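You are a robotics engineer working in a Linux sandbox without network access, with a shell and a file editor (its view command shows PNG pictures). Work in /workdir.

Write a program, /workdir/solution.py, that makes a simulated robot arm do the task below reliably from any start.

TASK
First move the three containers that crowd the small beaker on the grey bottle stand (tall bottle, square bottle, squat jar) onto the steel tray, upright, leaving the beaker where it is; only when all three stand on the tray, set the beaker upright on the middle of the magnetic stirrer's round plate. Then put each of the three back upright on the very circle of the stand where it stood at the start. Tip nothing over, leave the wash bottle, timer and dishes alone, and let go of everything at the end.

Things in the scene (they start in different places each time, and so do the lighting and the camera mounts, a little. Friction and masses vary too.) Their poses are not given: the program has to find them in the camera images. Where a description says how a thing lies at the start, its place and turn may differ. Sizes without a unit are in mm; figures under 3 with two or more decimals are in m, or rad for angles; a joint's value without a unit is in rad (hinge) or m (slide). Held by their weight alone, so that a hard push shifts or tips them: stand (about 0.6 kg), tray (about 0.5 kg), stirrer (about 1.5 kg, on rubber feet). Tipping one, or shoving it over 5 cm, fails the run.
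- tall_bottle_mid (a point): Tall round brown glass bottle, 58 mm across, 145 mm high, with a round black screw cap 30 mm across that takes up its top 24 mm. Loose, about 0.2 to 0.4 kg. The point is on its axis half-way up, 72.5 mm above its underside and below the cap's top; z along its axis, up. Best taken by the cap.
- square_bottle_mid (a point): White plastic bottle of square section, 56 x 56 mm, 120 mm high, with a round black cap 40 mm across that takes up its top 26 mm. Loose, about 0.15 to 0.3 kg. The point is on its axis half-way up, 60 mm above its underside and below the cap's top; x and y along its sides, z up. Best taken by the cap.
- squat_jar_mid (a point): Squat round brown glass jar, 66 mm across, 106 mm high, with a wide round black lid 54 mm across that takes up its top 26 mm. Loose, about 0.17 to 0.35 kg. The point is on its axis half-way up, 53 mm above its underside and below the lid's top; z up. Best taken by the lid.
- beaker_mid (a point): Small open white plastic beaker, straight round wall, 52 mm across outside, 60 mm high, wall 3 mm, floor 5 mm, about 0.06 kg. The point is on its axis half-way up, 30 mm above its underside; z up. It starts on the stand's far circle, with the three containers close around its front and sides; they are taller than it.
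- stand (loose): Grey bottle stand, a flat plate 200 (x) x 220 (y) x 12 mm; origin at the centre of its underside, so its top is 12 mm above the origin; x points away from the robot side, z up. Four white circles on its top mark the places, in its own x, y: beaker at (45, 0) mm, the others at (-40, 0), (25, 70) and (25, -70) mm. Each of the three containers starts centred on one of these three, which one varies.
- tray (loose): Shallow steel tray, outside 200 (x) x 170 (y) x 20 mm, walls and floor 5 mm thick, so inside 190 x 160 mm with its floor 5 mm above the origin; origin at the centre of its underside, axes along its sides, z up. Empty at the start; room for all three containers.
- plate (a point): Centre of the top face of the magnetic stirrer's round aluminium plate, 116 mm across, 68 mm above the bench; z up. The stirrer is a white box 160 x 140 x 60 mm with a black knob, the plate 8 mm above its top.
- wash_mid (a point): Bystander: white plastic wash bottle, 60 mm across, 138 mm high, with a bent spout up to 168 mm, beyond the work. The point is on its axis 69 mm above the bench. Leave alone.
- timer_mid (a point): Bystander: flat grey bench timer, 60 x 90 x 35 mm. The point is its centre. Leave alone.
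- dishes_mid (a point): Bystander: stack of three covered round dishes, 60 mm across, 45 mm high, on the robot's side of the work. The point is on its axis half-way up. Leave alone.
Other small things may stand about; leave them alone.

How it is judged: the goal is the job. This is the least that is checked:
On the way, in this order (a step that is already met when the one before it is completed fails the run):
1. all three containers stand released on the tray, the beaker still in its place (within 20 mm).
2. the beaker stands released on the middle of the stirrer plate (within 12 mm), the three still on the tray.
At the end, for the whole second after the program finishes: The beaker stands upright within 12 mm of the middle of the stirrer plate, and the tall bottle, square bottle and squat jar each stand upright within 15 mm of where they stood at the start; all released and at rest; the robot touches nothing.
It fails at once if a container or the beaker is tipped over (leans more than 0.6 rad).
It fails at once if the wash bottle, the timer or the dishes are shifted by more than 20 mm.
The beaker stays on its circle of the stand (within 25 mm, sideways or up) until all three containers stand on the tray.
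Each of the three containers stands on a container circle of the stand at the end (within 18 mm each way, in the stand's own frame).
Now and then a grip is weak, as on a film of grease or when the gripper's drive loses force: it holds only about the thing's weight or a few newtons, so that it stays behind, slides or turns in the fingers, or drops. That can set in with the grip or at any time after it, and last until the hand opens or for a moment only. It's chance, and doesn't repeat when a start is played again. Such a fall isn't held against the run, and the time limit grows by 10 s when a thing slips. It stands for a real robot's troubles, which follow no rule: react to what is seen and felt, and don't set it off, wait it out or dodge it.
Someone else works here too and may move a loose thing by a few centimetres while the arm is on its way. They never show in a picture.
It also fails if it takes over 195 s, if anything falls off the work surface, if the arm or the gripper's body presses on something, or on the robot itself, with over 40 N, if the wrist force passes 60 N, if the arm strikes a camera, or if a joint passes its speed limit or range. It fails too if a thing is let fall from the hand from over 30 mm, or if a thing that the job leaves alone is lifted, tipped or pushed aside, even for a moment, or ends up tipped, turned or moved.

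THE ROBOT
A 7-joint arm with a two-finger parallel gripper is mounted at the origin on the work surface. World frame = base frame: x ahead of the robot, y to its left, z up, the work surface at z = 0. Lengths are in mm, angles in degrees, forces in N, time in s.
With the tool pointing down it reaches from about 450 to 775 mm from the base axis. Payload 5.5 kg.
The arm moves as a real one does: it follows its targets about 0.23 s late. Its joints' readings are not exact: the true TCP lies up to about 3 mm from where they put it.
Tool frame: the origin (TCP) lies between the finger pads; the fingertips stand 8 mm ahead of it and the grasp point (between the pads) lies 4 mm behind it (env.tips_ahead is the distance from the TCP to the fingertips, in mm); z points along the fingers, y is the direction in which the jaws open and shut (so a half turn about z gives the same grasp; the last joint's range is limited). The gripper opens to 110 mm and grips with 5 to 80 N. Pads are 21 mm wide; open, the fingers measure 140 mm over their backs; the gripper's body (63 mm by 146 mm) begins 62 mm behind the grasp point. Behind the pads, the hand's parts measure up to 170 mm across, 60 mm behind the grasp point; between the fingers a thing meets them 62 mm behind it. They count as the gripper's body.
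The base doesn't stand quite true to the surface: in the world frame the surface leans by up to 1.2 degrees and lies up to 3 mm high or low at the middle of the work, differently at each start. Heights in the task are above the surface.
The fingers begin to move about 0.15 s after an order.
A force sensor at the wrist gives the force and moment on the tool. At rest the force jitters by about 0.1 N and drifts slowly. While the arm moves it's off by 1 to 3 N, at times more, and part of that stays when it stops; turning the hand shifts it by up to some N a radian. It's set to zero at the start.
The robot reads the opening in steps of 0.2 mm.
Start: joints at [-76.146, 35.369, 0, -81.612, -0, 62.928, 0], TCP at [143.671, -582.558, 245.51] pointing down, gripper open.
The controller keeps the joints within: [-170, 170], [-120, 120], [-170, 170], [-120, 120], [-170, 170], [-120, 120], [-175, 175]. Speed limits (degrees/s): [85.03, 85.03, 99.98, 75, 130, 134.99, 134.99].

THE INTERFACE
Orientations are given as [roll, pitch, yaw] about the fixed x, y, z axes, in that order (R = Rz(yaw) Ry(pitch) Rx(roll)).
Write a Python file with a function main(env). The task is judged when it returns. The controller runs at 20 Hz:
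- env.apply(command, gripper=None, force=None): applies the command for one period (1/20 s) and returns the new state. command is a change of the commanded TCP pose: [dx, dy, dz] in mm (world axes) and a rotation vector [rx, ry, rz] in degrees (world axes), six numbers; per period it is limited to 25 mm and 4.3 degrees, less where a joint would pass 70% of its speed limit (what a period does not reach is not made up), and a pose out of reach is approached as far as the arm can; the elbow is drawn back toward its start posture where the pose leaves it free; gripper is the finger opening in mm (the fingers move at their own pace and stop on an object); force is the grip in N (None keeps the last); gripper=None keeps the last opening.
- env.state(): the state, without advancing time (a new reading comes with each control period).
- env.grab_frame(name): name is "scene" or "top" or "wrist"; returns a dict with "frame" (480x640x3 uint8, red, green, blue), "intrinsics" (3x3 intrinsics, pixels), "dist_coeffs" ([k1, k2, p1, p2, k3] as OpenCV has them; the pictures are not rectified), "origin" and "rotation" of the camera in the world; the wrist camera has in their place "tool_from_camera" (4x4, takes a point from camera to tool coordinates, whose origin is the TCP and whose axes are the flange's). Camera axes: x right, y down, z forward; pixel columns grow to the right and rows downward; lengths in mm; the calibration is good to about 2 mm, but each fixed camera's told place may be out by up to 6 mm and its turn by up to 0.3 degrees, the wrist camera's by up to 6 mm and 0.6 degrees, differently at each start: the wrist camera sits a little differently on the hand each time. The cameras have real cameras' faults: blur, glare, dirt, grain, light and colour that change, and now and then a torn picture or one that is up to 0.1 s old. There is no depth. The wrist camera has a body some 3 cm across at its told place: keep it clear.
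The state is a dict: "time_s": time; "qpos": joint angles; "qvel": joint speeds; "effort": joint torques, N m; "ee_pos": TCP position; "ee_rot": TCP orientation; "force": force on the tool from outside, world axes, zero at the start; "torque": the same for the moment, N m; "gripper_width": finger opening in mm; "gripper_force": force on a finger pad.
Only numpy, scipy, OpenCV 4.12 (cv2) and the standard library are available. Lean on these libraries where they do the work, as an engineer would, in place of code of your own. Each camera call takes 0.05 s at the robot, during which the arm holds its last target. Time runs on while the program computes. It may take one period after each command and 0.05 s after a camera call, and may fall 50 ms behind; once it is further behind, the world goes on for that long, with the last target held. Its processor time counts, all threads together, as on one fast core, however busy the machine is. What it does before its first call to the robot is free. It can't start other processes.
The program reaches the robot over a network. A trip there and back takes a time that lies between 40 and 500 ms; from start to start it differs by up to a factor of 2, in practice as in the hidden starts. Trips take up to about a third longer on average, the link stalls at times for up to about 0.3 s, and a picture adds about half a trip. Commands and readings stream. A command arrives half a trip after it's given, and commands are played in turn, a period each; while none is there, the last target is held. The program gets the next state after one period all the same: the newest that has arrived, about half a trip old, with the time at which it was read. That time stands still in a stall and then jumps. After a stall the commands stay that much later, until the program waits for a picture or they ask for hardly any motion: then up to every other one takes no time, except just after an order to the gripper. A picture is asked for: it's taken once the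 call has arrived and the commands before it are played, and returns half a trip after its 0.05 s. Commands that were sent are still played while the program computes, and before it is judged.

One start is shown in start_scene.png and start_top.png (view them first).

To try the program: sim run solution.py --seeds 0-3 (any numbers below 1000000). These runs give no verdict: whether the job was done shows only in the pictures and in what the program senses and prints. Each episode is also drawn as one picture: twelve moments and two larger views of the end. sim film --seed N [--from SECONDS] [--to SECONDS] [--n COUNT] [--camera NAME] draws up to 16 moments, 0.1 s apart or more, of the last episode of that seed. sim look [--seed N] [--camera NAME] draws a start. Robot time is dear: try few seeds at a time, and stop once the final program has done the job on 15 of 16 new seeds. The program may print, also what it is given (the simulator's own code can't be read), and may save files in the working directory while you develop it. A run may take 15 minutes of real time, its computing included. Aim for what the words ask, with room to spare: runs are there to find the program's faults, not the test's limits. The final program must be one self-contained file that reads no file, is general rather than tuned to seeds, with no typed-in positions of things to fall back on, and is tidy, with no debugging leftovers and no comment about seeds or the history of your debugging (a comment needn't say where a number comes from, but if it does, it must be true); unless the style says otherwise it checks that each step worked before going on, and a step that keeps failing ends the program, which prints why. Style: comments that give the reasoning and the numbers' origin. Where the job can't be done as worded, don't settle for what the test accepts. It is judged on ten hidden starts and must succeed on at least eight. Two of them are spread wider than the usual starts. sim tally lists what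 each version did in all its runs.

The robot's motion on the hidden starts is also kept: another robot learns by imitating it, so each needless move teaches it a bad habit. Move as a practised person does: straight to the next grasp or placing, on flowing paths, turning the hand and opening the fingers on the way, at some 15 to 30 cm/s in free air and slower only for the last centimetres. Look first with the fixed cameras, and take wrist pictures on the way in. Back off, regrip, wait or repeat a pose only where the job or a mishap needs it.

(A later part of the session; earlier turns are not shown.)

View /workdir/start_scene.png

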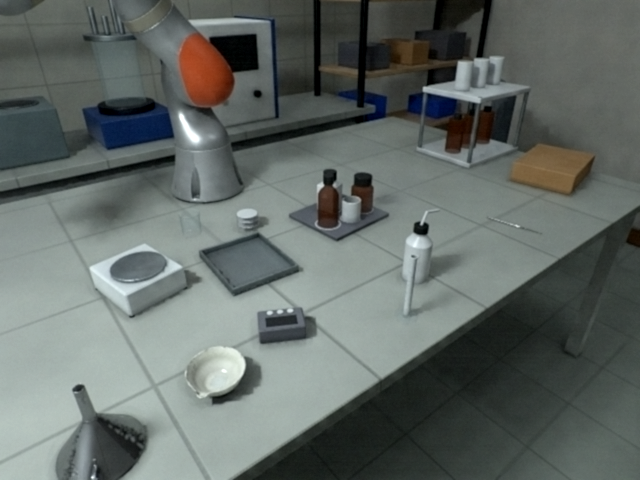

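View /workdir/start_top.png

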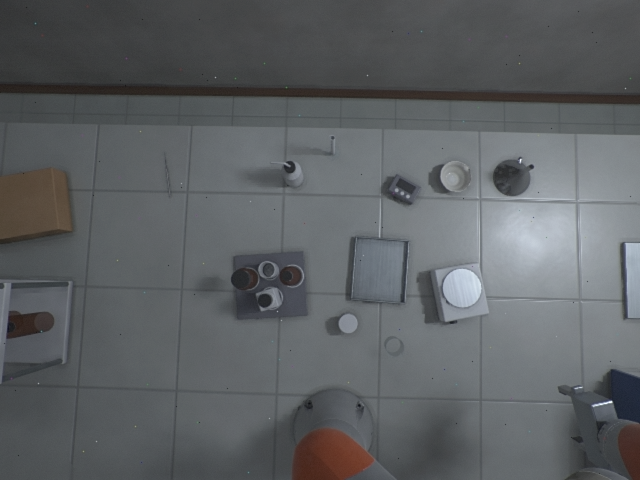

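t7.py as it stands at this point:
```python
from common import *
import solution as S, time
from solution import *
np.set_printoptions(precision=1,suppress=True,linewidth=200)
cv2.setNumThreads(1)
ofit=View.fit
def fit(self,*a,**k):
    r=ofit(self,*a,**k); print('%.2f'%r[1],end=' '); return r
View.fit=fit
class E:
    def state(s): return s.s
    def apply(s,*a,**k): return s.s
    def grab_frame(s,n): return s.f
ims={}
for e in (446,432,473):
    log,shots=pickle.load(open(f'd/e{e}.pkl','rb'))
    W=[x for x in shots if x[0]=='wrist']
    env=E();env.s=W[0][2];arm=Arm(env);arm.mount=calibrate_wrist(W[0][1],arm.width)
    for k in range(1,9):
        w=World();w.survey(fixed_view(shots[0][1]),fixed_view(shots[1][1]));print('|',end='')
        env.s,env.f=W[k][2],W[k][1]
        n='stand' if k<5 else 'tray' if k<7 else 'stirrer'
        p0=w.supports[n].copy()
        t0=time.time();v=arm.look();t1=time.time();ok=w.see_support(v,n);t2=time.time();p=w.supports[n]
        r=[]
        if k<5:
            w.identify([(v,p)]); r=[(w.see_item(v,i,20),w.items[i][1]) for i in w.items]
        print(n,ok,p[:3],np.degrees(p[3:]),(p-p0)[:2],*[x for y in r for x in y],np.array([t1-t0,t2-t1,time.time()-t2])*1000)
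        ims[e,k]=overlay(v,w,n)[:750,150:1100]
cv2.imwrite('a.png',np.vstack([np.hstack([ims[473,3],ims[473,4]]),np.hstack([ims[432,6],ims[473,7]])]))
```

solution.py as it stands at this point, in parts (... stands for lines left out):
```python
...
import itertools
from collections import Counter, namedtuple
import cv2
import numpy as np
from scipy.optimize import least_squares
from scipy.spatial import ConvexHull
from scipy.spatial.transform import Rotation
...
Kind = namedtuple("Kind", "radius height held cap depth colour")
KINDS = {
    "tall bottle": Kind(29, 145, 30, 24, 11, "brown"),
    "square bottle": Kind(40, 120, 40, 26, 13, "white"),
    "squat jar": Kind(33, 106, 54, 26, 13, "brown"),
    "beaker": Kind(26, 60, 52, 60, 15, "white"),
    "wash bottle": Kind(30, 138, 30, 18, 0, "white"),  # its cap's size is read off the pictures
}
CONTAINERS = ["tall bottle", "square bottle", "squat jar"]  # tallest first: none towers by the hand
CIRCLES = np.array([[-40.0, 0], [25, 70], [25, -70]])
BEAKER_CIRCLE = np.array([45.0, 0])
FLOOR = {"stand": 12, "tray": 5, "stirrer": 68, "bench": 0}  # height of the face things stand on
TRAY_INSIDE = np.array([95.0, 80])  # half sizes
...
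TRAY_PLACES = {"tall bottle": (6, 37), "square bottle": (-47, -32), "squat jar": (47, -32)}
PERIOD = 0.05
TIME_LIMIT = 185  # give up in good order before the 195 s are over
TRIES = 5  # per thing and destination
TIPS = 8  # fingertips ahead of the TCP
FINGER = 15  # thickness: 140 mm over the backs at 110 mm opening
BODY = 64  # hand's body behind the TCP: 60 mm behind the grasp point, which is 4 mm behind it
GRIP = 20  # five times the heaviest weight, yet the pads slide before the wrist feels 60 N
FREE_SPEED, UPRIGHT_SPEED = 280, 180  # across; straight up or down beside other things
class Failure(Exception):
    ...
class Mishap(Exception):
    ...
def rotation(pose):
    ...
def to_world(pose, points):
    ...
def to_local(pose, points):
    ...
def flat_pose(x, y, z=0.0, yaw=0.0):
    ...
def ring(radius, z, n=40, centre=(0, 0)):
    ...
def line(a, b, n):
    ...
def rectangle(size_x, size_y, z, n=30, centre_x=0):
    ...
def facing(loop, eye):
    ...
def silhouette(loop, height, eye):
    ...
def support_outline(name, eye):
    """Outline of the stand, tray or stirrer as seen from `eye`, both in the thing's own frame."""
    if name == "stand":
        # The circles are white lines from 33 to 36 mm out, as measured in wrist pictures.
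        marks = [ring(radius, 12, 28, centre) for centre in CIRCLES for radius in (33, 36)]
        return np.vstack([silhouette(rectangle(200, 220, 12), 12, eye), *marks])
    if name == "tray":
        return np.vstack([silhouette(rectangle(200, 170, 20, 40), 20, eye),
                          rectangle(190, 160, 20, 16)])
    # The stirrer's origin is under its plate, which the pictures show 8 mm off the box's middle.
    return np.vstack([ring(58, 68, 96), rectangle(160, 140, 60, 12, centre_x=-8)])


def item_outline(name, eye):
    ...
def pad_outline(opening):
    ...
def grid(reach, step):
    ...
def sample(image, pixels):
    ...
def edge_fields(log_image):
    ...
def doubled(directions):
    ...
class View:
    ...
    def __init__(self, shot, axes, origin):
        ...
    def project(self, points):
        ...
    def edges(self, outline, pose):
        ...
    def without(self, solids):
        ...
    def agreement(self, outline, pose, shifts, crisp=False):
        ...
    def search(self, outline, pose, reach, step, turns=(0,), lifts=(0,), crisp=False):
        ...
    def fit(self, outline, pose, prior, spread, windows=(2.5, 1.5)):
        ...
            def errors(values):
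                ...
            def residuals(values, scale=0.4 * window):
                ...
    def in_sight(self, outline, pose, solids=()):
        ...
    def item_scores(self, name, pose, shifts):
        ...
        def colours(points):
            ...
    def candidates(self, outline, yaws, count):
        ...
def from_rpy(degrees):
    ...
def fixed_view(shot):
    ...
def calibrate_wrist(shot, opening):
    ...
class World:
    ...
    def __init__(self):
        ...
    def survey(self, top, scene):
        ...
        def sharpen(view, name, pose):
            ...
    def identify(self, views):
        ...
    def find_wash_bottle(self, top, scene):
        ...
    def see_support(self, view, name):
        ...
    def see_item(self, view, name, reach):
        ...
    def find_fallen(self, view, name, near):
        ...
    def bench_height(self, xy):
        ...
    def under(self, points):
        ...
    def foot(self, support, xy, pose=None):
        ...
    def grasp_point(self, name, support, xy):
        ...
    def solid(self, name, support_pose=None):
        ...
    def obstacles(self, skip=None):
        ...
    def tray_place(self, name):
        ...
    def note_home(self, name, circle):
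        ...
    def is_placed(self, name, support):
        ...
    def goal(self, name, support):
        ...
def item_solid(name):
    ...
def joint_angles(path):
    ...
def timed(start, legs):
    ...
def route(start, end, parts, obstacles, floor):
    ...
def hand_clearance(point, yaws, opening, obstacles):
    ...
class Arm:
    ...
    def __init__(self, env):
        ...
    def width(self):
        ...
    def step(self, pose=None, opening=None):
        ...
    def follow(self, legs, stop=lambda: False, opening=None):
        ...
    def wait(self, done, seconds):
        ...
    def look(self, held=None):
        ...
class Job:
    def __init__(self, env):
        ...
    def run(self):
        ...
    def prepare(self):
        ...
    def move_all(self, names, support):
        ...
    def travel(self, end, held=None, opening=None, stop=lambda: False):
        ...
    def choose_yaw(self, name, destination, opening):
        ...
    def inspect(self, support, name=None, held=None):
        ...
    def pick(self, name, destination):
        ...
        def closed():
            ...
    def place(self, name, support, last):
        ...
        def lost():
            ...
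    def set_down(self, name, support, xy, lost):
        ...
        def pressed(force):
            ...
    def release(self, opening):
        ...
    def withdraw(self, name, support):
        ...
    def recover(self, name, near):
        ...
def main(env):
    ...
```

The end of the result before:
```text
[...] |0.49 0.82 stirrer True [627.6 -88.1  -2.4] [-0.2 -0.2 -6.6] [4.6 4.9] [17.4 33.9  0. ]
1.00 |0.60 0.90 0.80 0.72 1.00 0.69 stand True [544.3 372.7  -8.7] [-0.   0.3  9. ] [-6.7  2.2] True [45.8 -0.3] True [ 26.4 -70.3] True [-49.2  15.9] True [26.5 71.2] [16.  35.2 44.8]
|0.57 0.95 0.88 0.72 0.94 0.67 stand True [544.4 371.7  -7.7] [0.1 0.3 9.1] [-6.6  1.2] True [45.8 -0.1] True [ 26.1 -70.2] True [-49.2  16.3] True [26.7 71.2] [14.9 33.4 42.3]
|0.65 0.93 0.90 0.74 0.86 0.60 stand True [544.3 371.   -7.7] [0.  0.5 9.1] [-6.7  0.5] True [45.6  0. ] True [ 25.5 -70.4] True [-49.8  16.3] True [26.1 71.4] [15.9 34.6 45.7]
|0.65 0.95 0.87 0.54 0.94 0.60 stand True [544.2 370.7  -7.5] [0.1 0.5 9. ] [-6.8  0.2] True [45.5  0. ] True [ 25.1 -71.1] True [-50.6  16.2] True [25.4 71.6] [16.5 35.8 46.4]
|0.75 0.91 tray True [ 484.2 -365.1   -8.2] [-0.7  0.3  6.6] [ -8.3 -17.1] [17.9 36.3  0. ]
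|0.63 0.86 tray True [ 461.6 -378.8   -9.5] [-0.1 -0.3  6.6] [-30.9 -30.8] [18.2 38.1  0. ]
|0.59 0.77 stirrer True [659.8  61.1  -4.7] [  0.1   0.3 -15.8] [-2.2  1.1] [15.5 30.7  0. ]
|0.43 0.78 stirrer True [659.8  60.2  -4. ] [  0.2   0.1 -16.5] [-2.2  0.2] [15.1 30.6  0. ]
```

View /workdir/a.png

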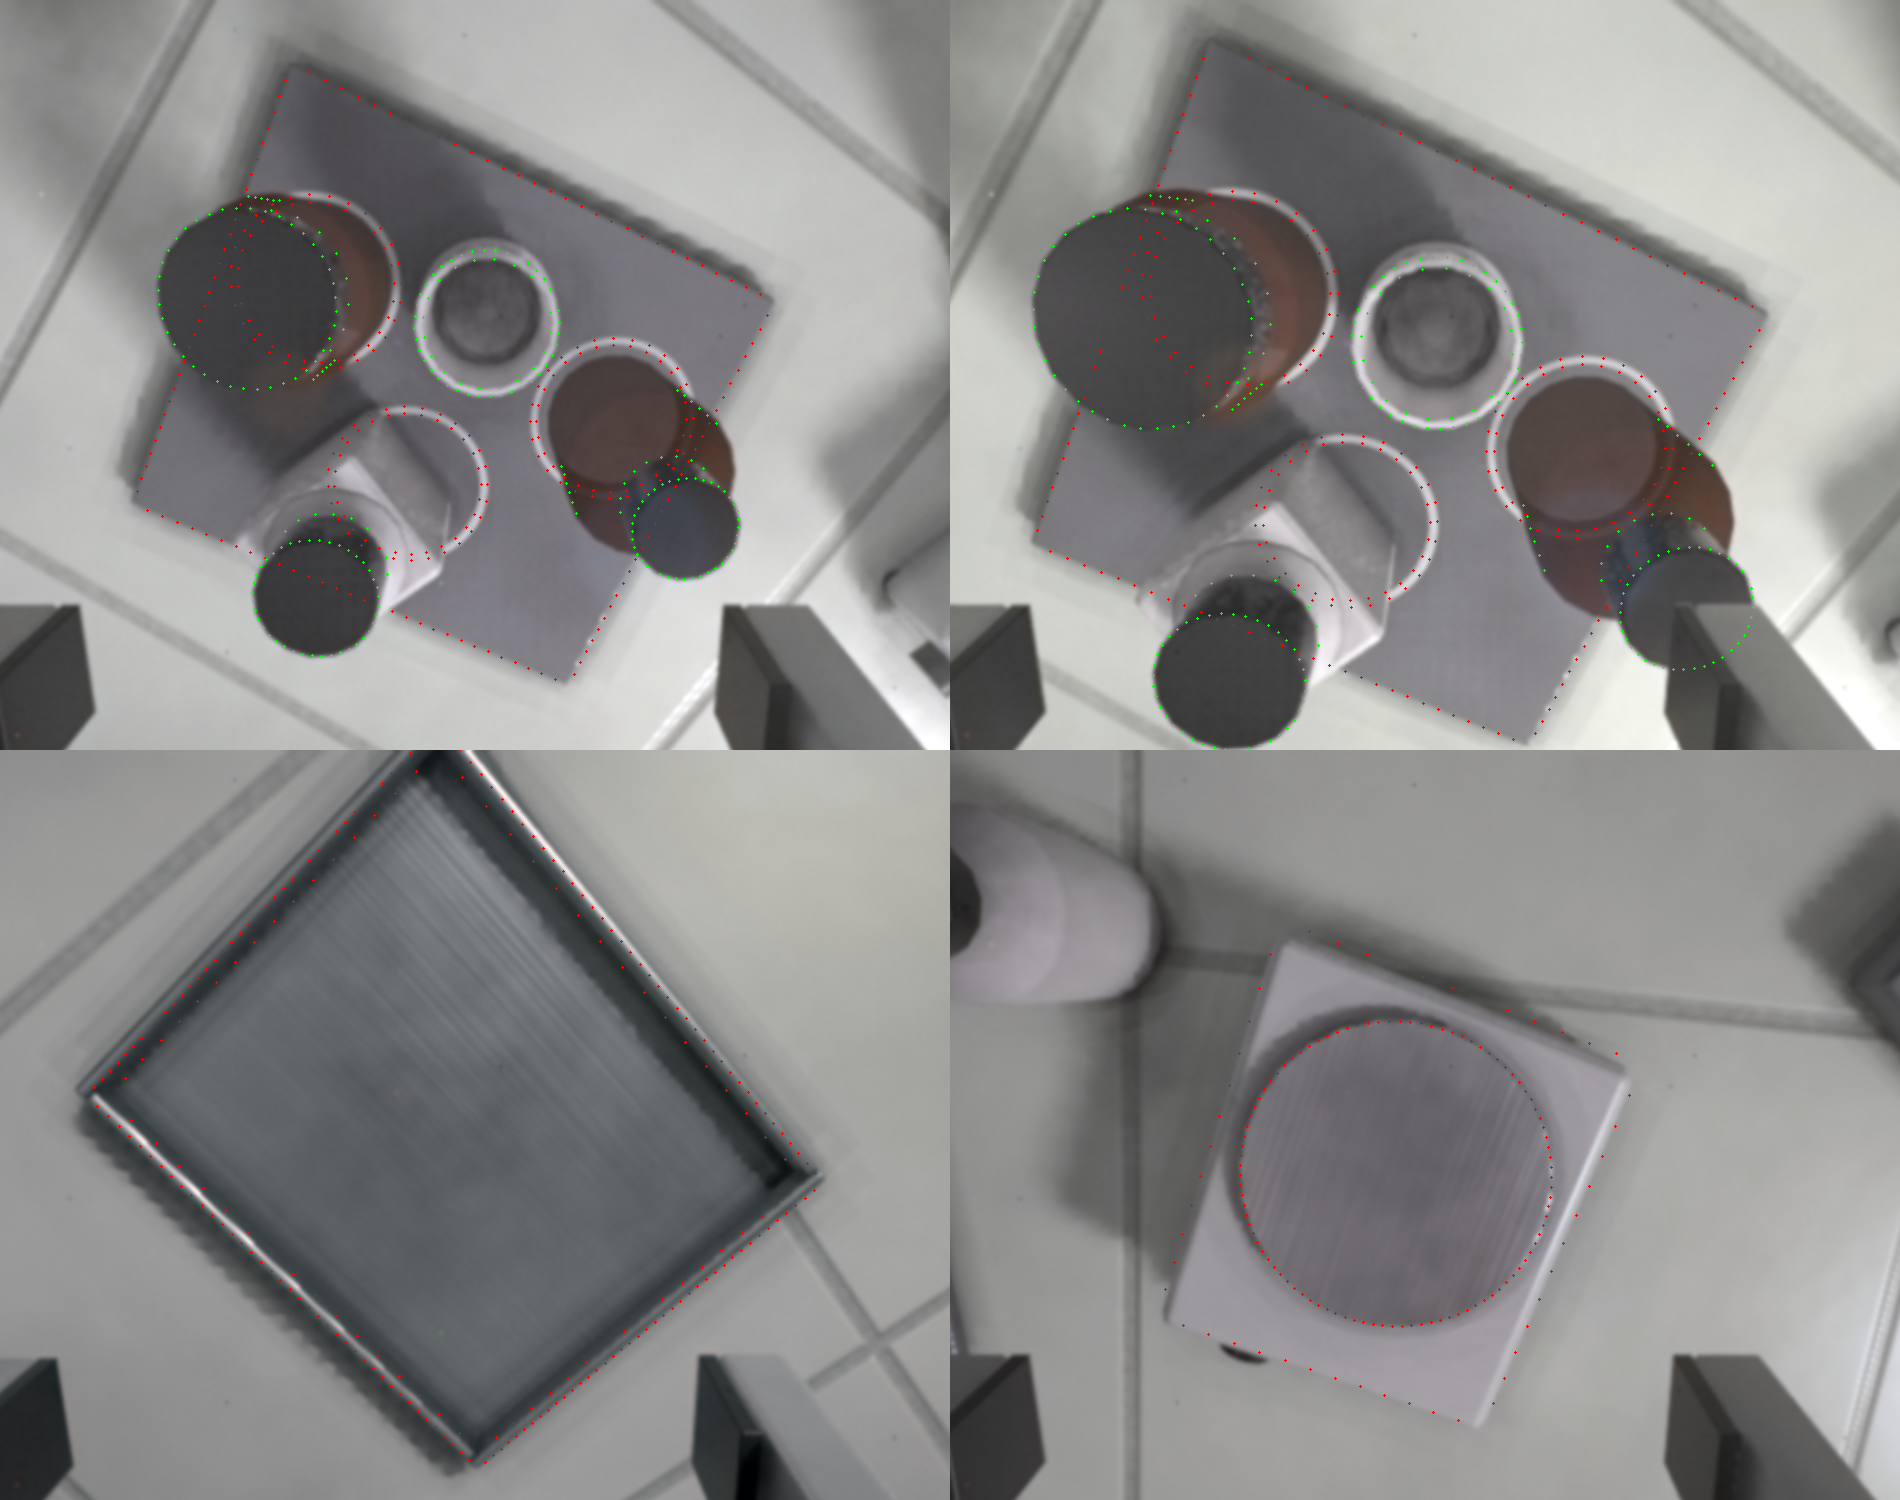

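```bash
cd /workdir; sed -i 's/^        ims\[e,k\]=.*/        ims[e,k]=(v,w.supports[n].copy())/; /^cv2.imwrite/d' t7.py; cat t7.py > t9.py; cat >> t9.py <<'E'
out=[]
for e in(446,432,473):
    v,p=ims[e,6]; print(to_local(p,v.origin))
    row=[]
    for (a,b) in((0,1),(0,-1),(1,1),(1,-1)):
        H=(100,85)[a]
        u,t=np.meshgrid(np.arange(-12,12,.06),np.arange(-50,50,.3))
        P=np.zeros(u.shape+(3,));P[...,a]=b*(H+u);P[...,1-a]=t;P[...,2]=20
        im=np.clip((np.exp(sample(v.log,v.project(to_world(p,P))))*1.15-.15)*170,0,255).astype(np.uint8)[:,:,::-1].copy()
        im[:40,200]=(0,0,255);im[:40,117]=(0,255,0);im[:,-4:]=0;im[-4:]=0
        row.append(im)
    out.append(np.hstack(row))
cv2.imwrite('a.png',np.vstack(out))
E
python3 t9.py | tail -3
```

View /workdir/a.png

```text
[ 85.4  18.8 316.6]
[ 33.5 -44.2 323.6]
[ 79.  -50.2 317.1]
```

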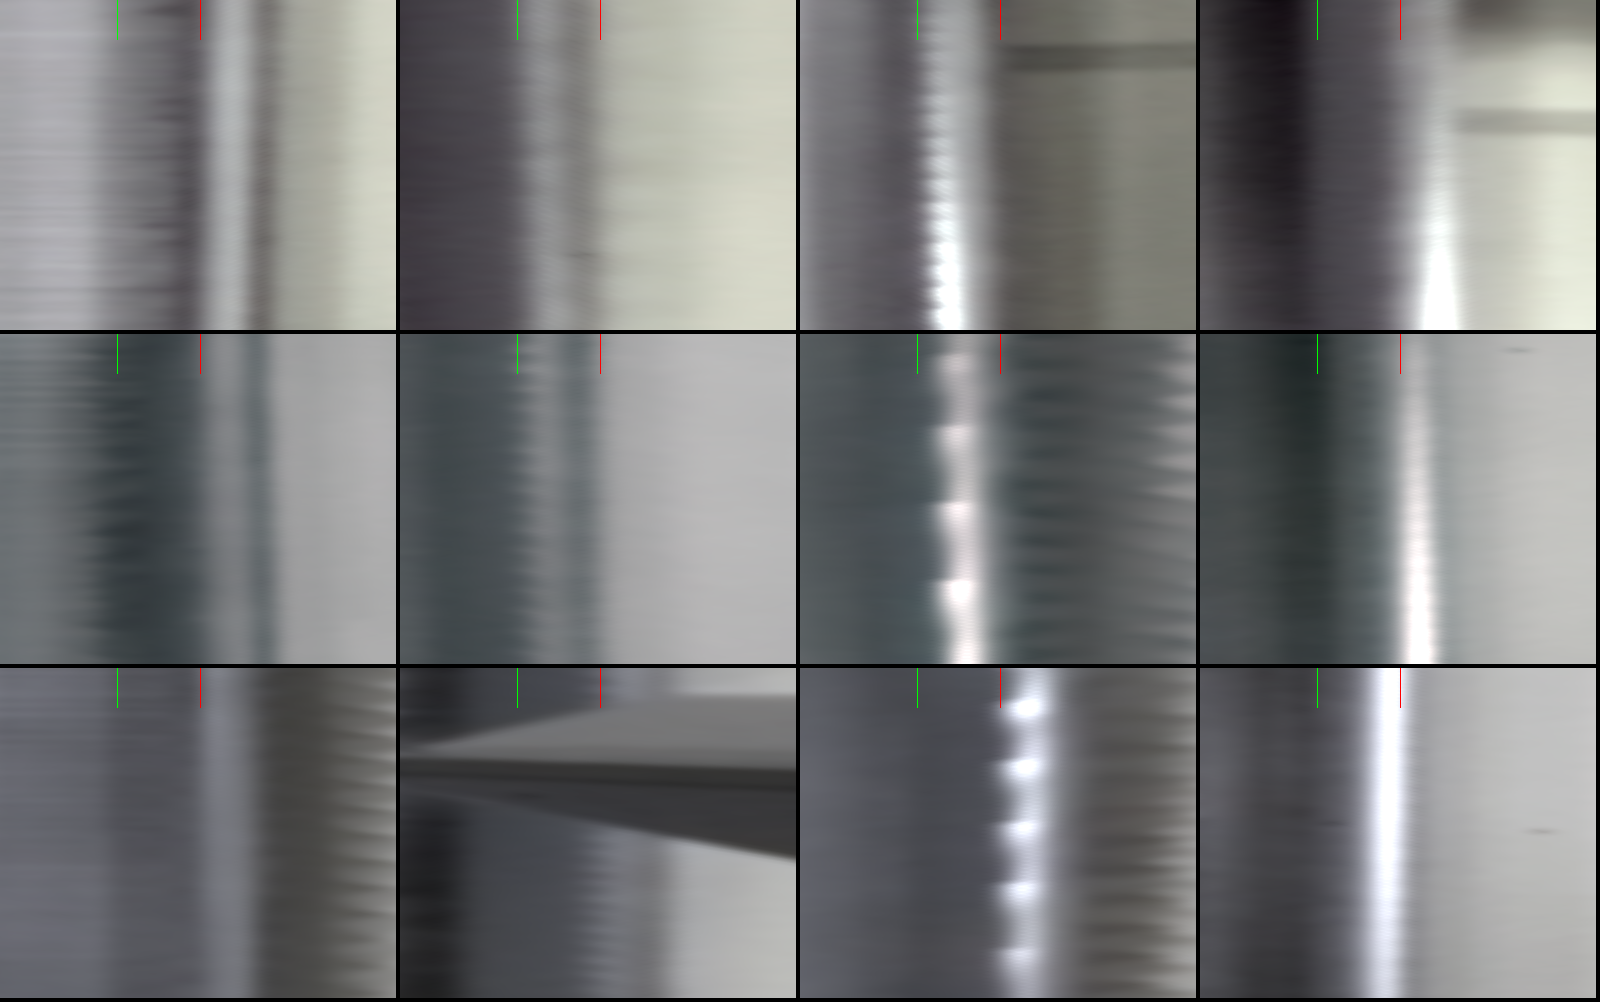

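```bash
cd /workdir; python3 - <<'E'
s=open('solution.py').read()
s=s.replace('''        return np.vstack([silhouette(rectangle(200, 170, 20, 40), 20, eye),
                          rectangle(190, 160, 20, 16)])''','''        # The rim is rounded and shows as a bright band from 1 to 4 mm inside the outer edge.
        return np.vstack([rectangle(198.4, 168.4, 19), rectangle(192, 162, 19)])''')
s=s.replace('''rectangle(160, 140, 60, 12, centre_x=-8)])''','''rectangle(160, 140, 57, 12, centre_x=-8)])''').replace('''off the box's middle.
''','''off the box's middle.
    # The box's upper edges are rounded, so its outline lies a little below its top.
''')
open('solution.py','w').write(s)
E
python3 t7.py | grep -E "tray|stirrer"
cat > rec.py <<'E'

# ---- development recorder
import pickle as _pk, traceback as _tb, copy as _cp
class _Env:
    def __init__(s,e): s.e=e; s.log=[]; s.shots=[]; s.ev=[]
    def state(s): return s.e.state()
    def apply(s,c,gripper=None,force=None):
        r=s.e.apply(c,gripper=gripper,force=force); s.log.append((list(c),gripper,r)); return r
    def grab_frame(s,n):
        f=s.e.grab_frame(n); s.shots.append([n,f,s.e.state(),len(s.log)]); return f
_main=main
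def main(env):
    E=_Env(env)
    def wrap(cls,n):
        o=getattr(cls,n)
        def f(self,*a,**k):
            pre=_cp.deepcopy(self.world.__dict__) if n=='inspect' else None
            i0=len(E.log); s0=len(E.shots)
            try:
                r=None; r=o(self,*a,**k); return r
            finally:
                E.ev.append(dict(n=n,a=[x for x in a if not callable(x)],k={q:x for q,x in k.items() if not callable(x)},r=r,i0=i0,i1=len(E.log),s0=s0,s1=len(E.shots),t=env.state()['time_s'],pre=pre,post=_cp.deepcopy(self.world.__dict__),pose=self.arm.pose.copy(),mount=self.arm.mount))
        setattr(cls,n,f)
    for n in('inspect','pick','place','set_down','recover','prepare'): wrap(Job,n)
    try: _main(E)
    except Exception: print(_tb.format_exc())
    o=[x for x in E.shots if x[0]=='top'][0][1]['origin']; tag='%d_%d_%d'%tuple(o)
    print('rec',tag)
    _pk.dump((E.log,E.shots,E.ev),open('/workdir/d/r%s.pkl'%tag,'wb'))
E
cat > go.sh <<'E'
cd /workdir; cat solution.py rec.py > dev.py; sim run dev.py --seeds $1 | tee -a runs.log
E
bash go.sh 0-1
```

```text
|0.74 0.92 tray True [613.4 258.1  -1.8] [ 0.  -0.1 -6.6] [-6.6 25.6] [18.9 45.3  0. ]
|0.59 0.93 tray True [613.8 257.4  -2. ] [ 0.3 -0.5 -6.6] [-6.2 24.9] [18.1 45.9  0. ]
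|0.68 0.74 stirrer True [490.9  36.2  -8.5] [-0.3  0.2 -0.9] [-0.1  9.2] [18.9 34.   0. ]
|0.57 0.83 stirrer True [491.7  36.1  -8.1] [-0.1 -0.2  0. ] [0.7 9.1] [18.5 34.9  0. ]
|0.68 0.94 tray True [ 474.1 -373.4   -6.4] [ 0.  -0.1  5.2] [ 7.1 -2.9] [17.5 36.3  0. ]
|0.59 0.91 tray True [ 474.5 -373.6   -6.6] [ 0.2 -0.   5.2] [ 7.5 -3.1] [18.1 48.   0. ]
|0.65 0.80 stirrer True [627.1 -87.6  -1.5] [-0.   0.2 -6.8] [4.1 5.4] [19.4 33.6  0. ]
|0.49 0.78 stirrer True [627.3 -88.   -2.2] [-0.   0.2 -7. ] [4.3 5. ] [18.8 33.6  0. ]
|0.72 0.93 tray True [ 484.1 -368.5    2. ] [-0.4  0.2  6.6] [-9.9 -7. ] [15.6 34.8  0. ]
|0.69 0.84 tray True [ 464.8 -376.6   -3.1] [-0.5  0.3  6.6] [-29.2 -15.1] [15.2 36.9  0. ]
|0.58 0.74 stirrer True [660.3  61.   -3.8] [  0.2   0.1 -15.5] [-1.7  1. ] [19.7 32.4  0. ]
|0.44 0.81 stirrer True [659.8  60.1  -3.8] [  0.1   0.2 -18.8] [-2.2  0.1] [21.  35.8  0. ]
seed 0: ran (78.18 s, 2.33 s of it while the program computed)
  peaks (forces smoothed over 0.04 s; joint_speed as a share of its limit): {'wrist_N': 48.23, 'joint_speed': 0.58}
  printed:
    The tall bottle starts 8 mm off its circle and goes back 6 mm off it.
    Done.
    rec 464_0_1214
seed 1: ran (6.41 s, 1.39 s of it while the program computed)
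  peaks (forces smoothed over 0.04 s; joint_speed as a share of its limit): {'wrist_N': 1.78, 'joint_speed': 0.32}
  printed:
    Stopped: the tall bottle is not to be seen standing where it was.
    rec 466_25_1234
seed 0 drawn, picture: /workdir/pics/film_21_0.png
seed 1 drawn, picture: /workdir/pics/film_21_1.png
2 run
```

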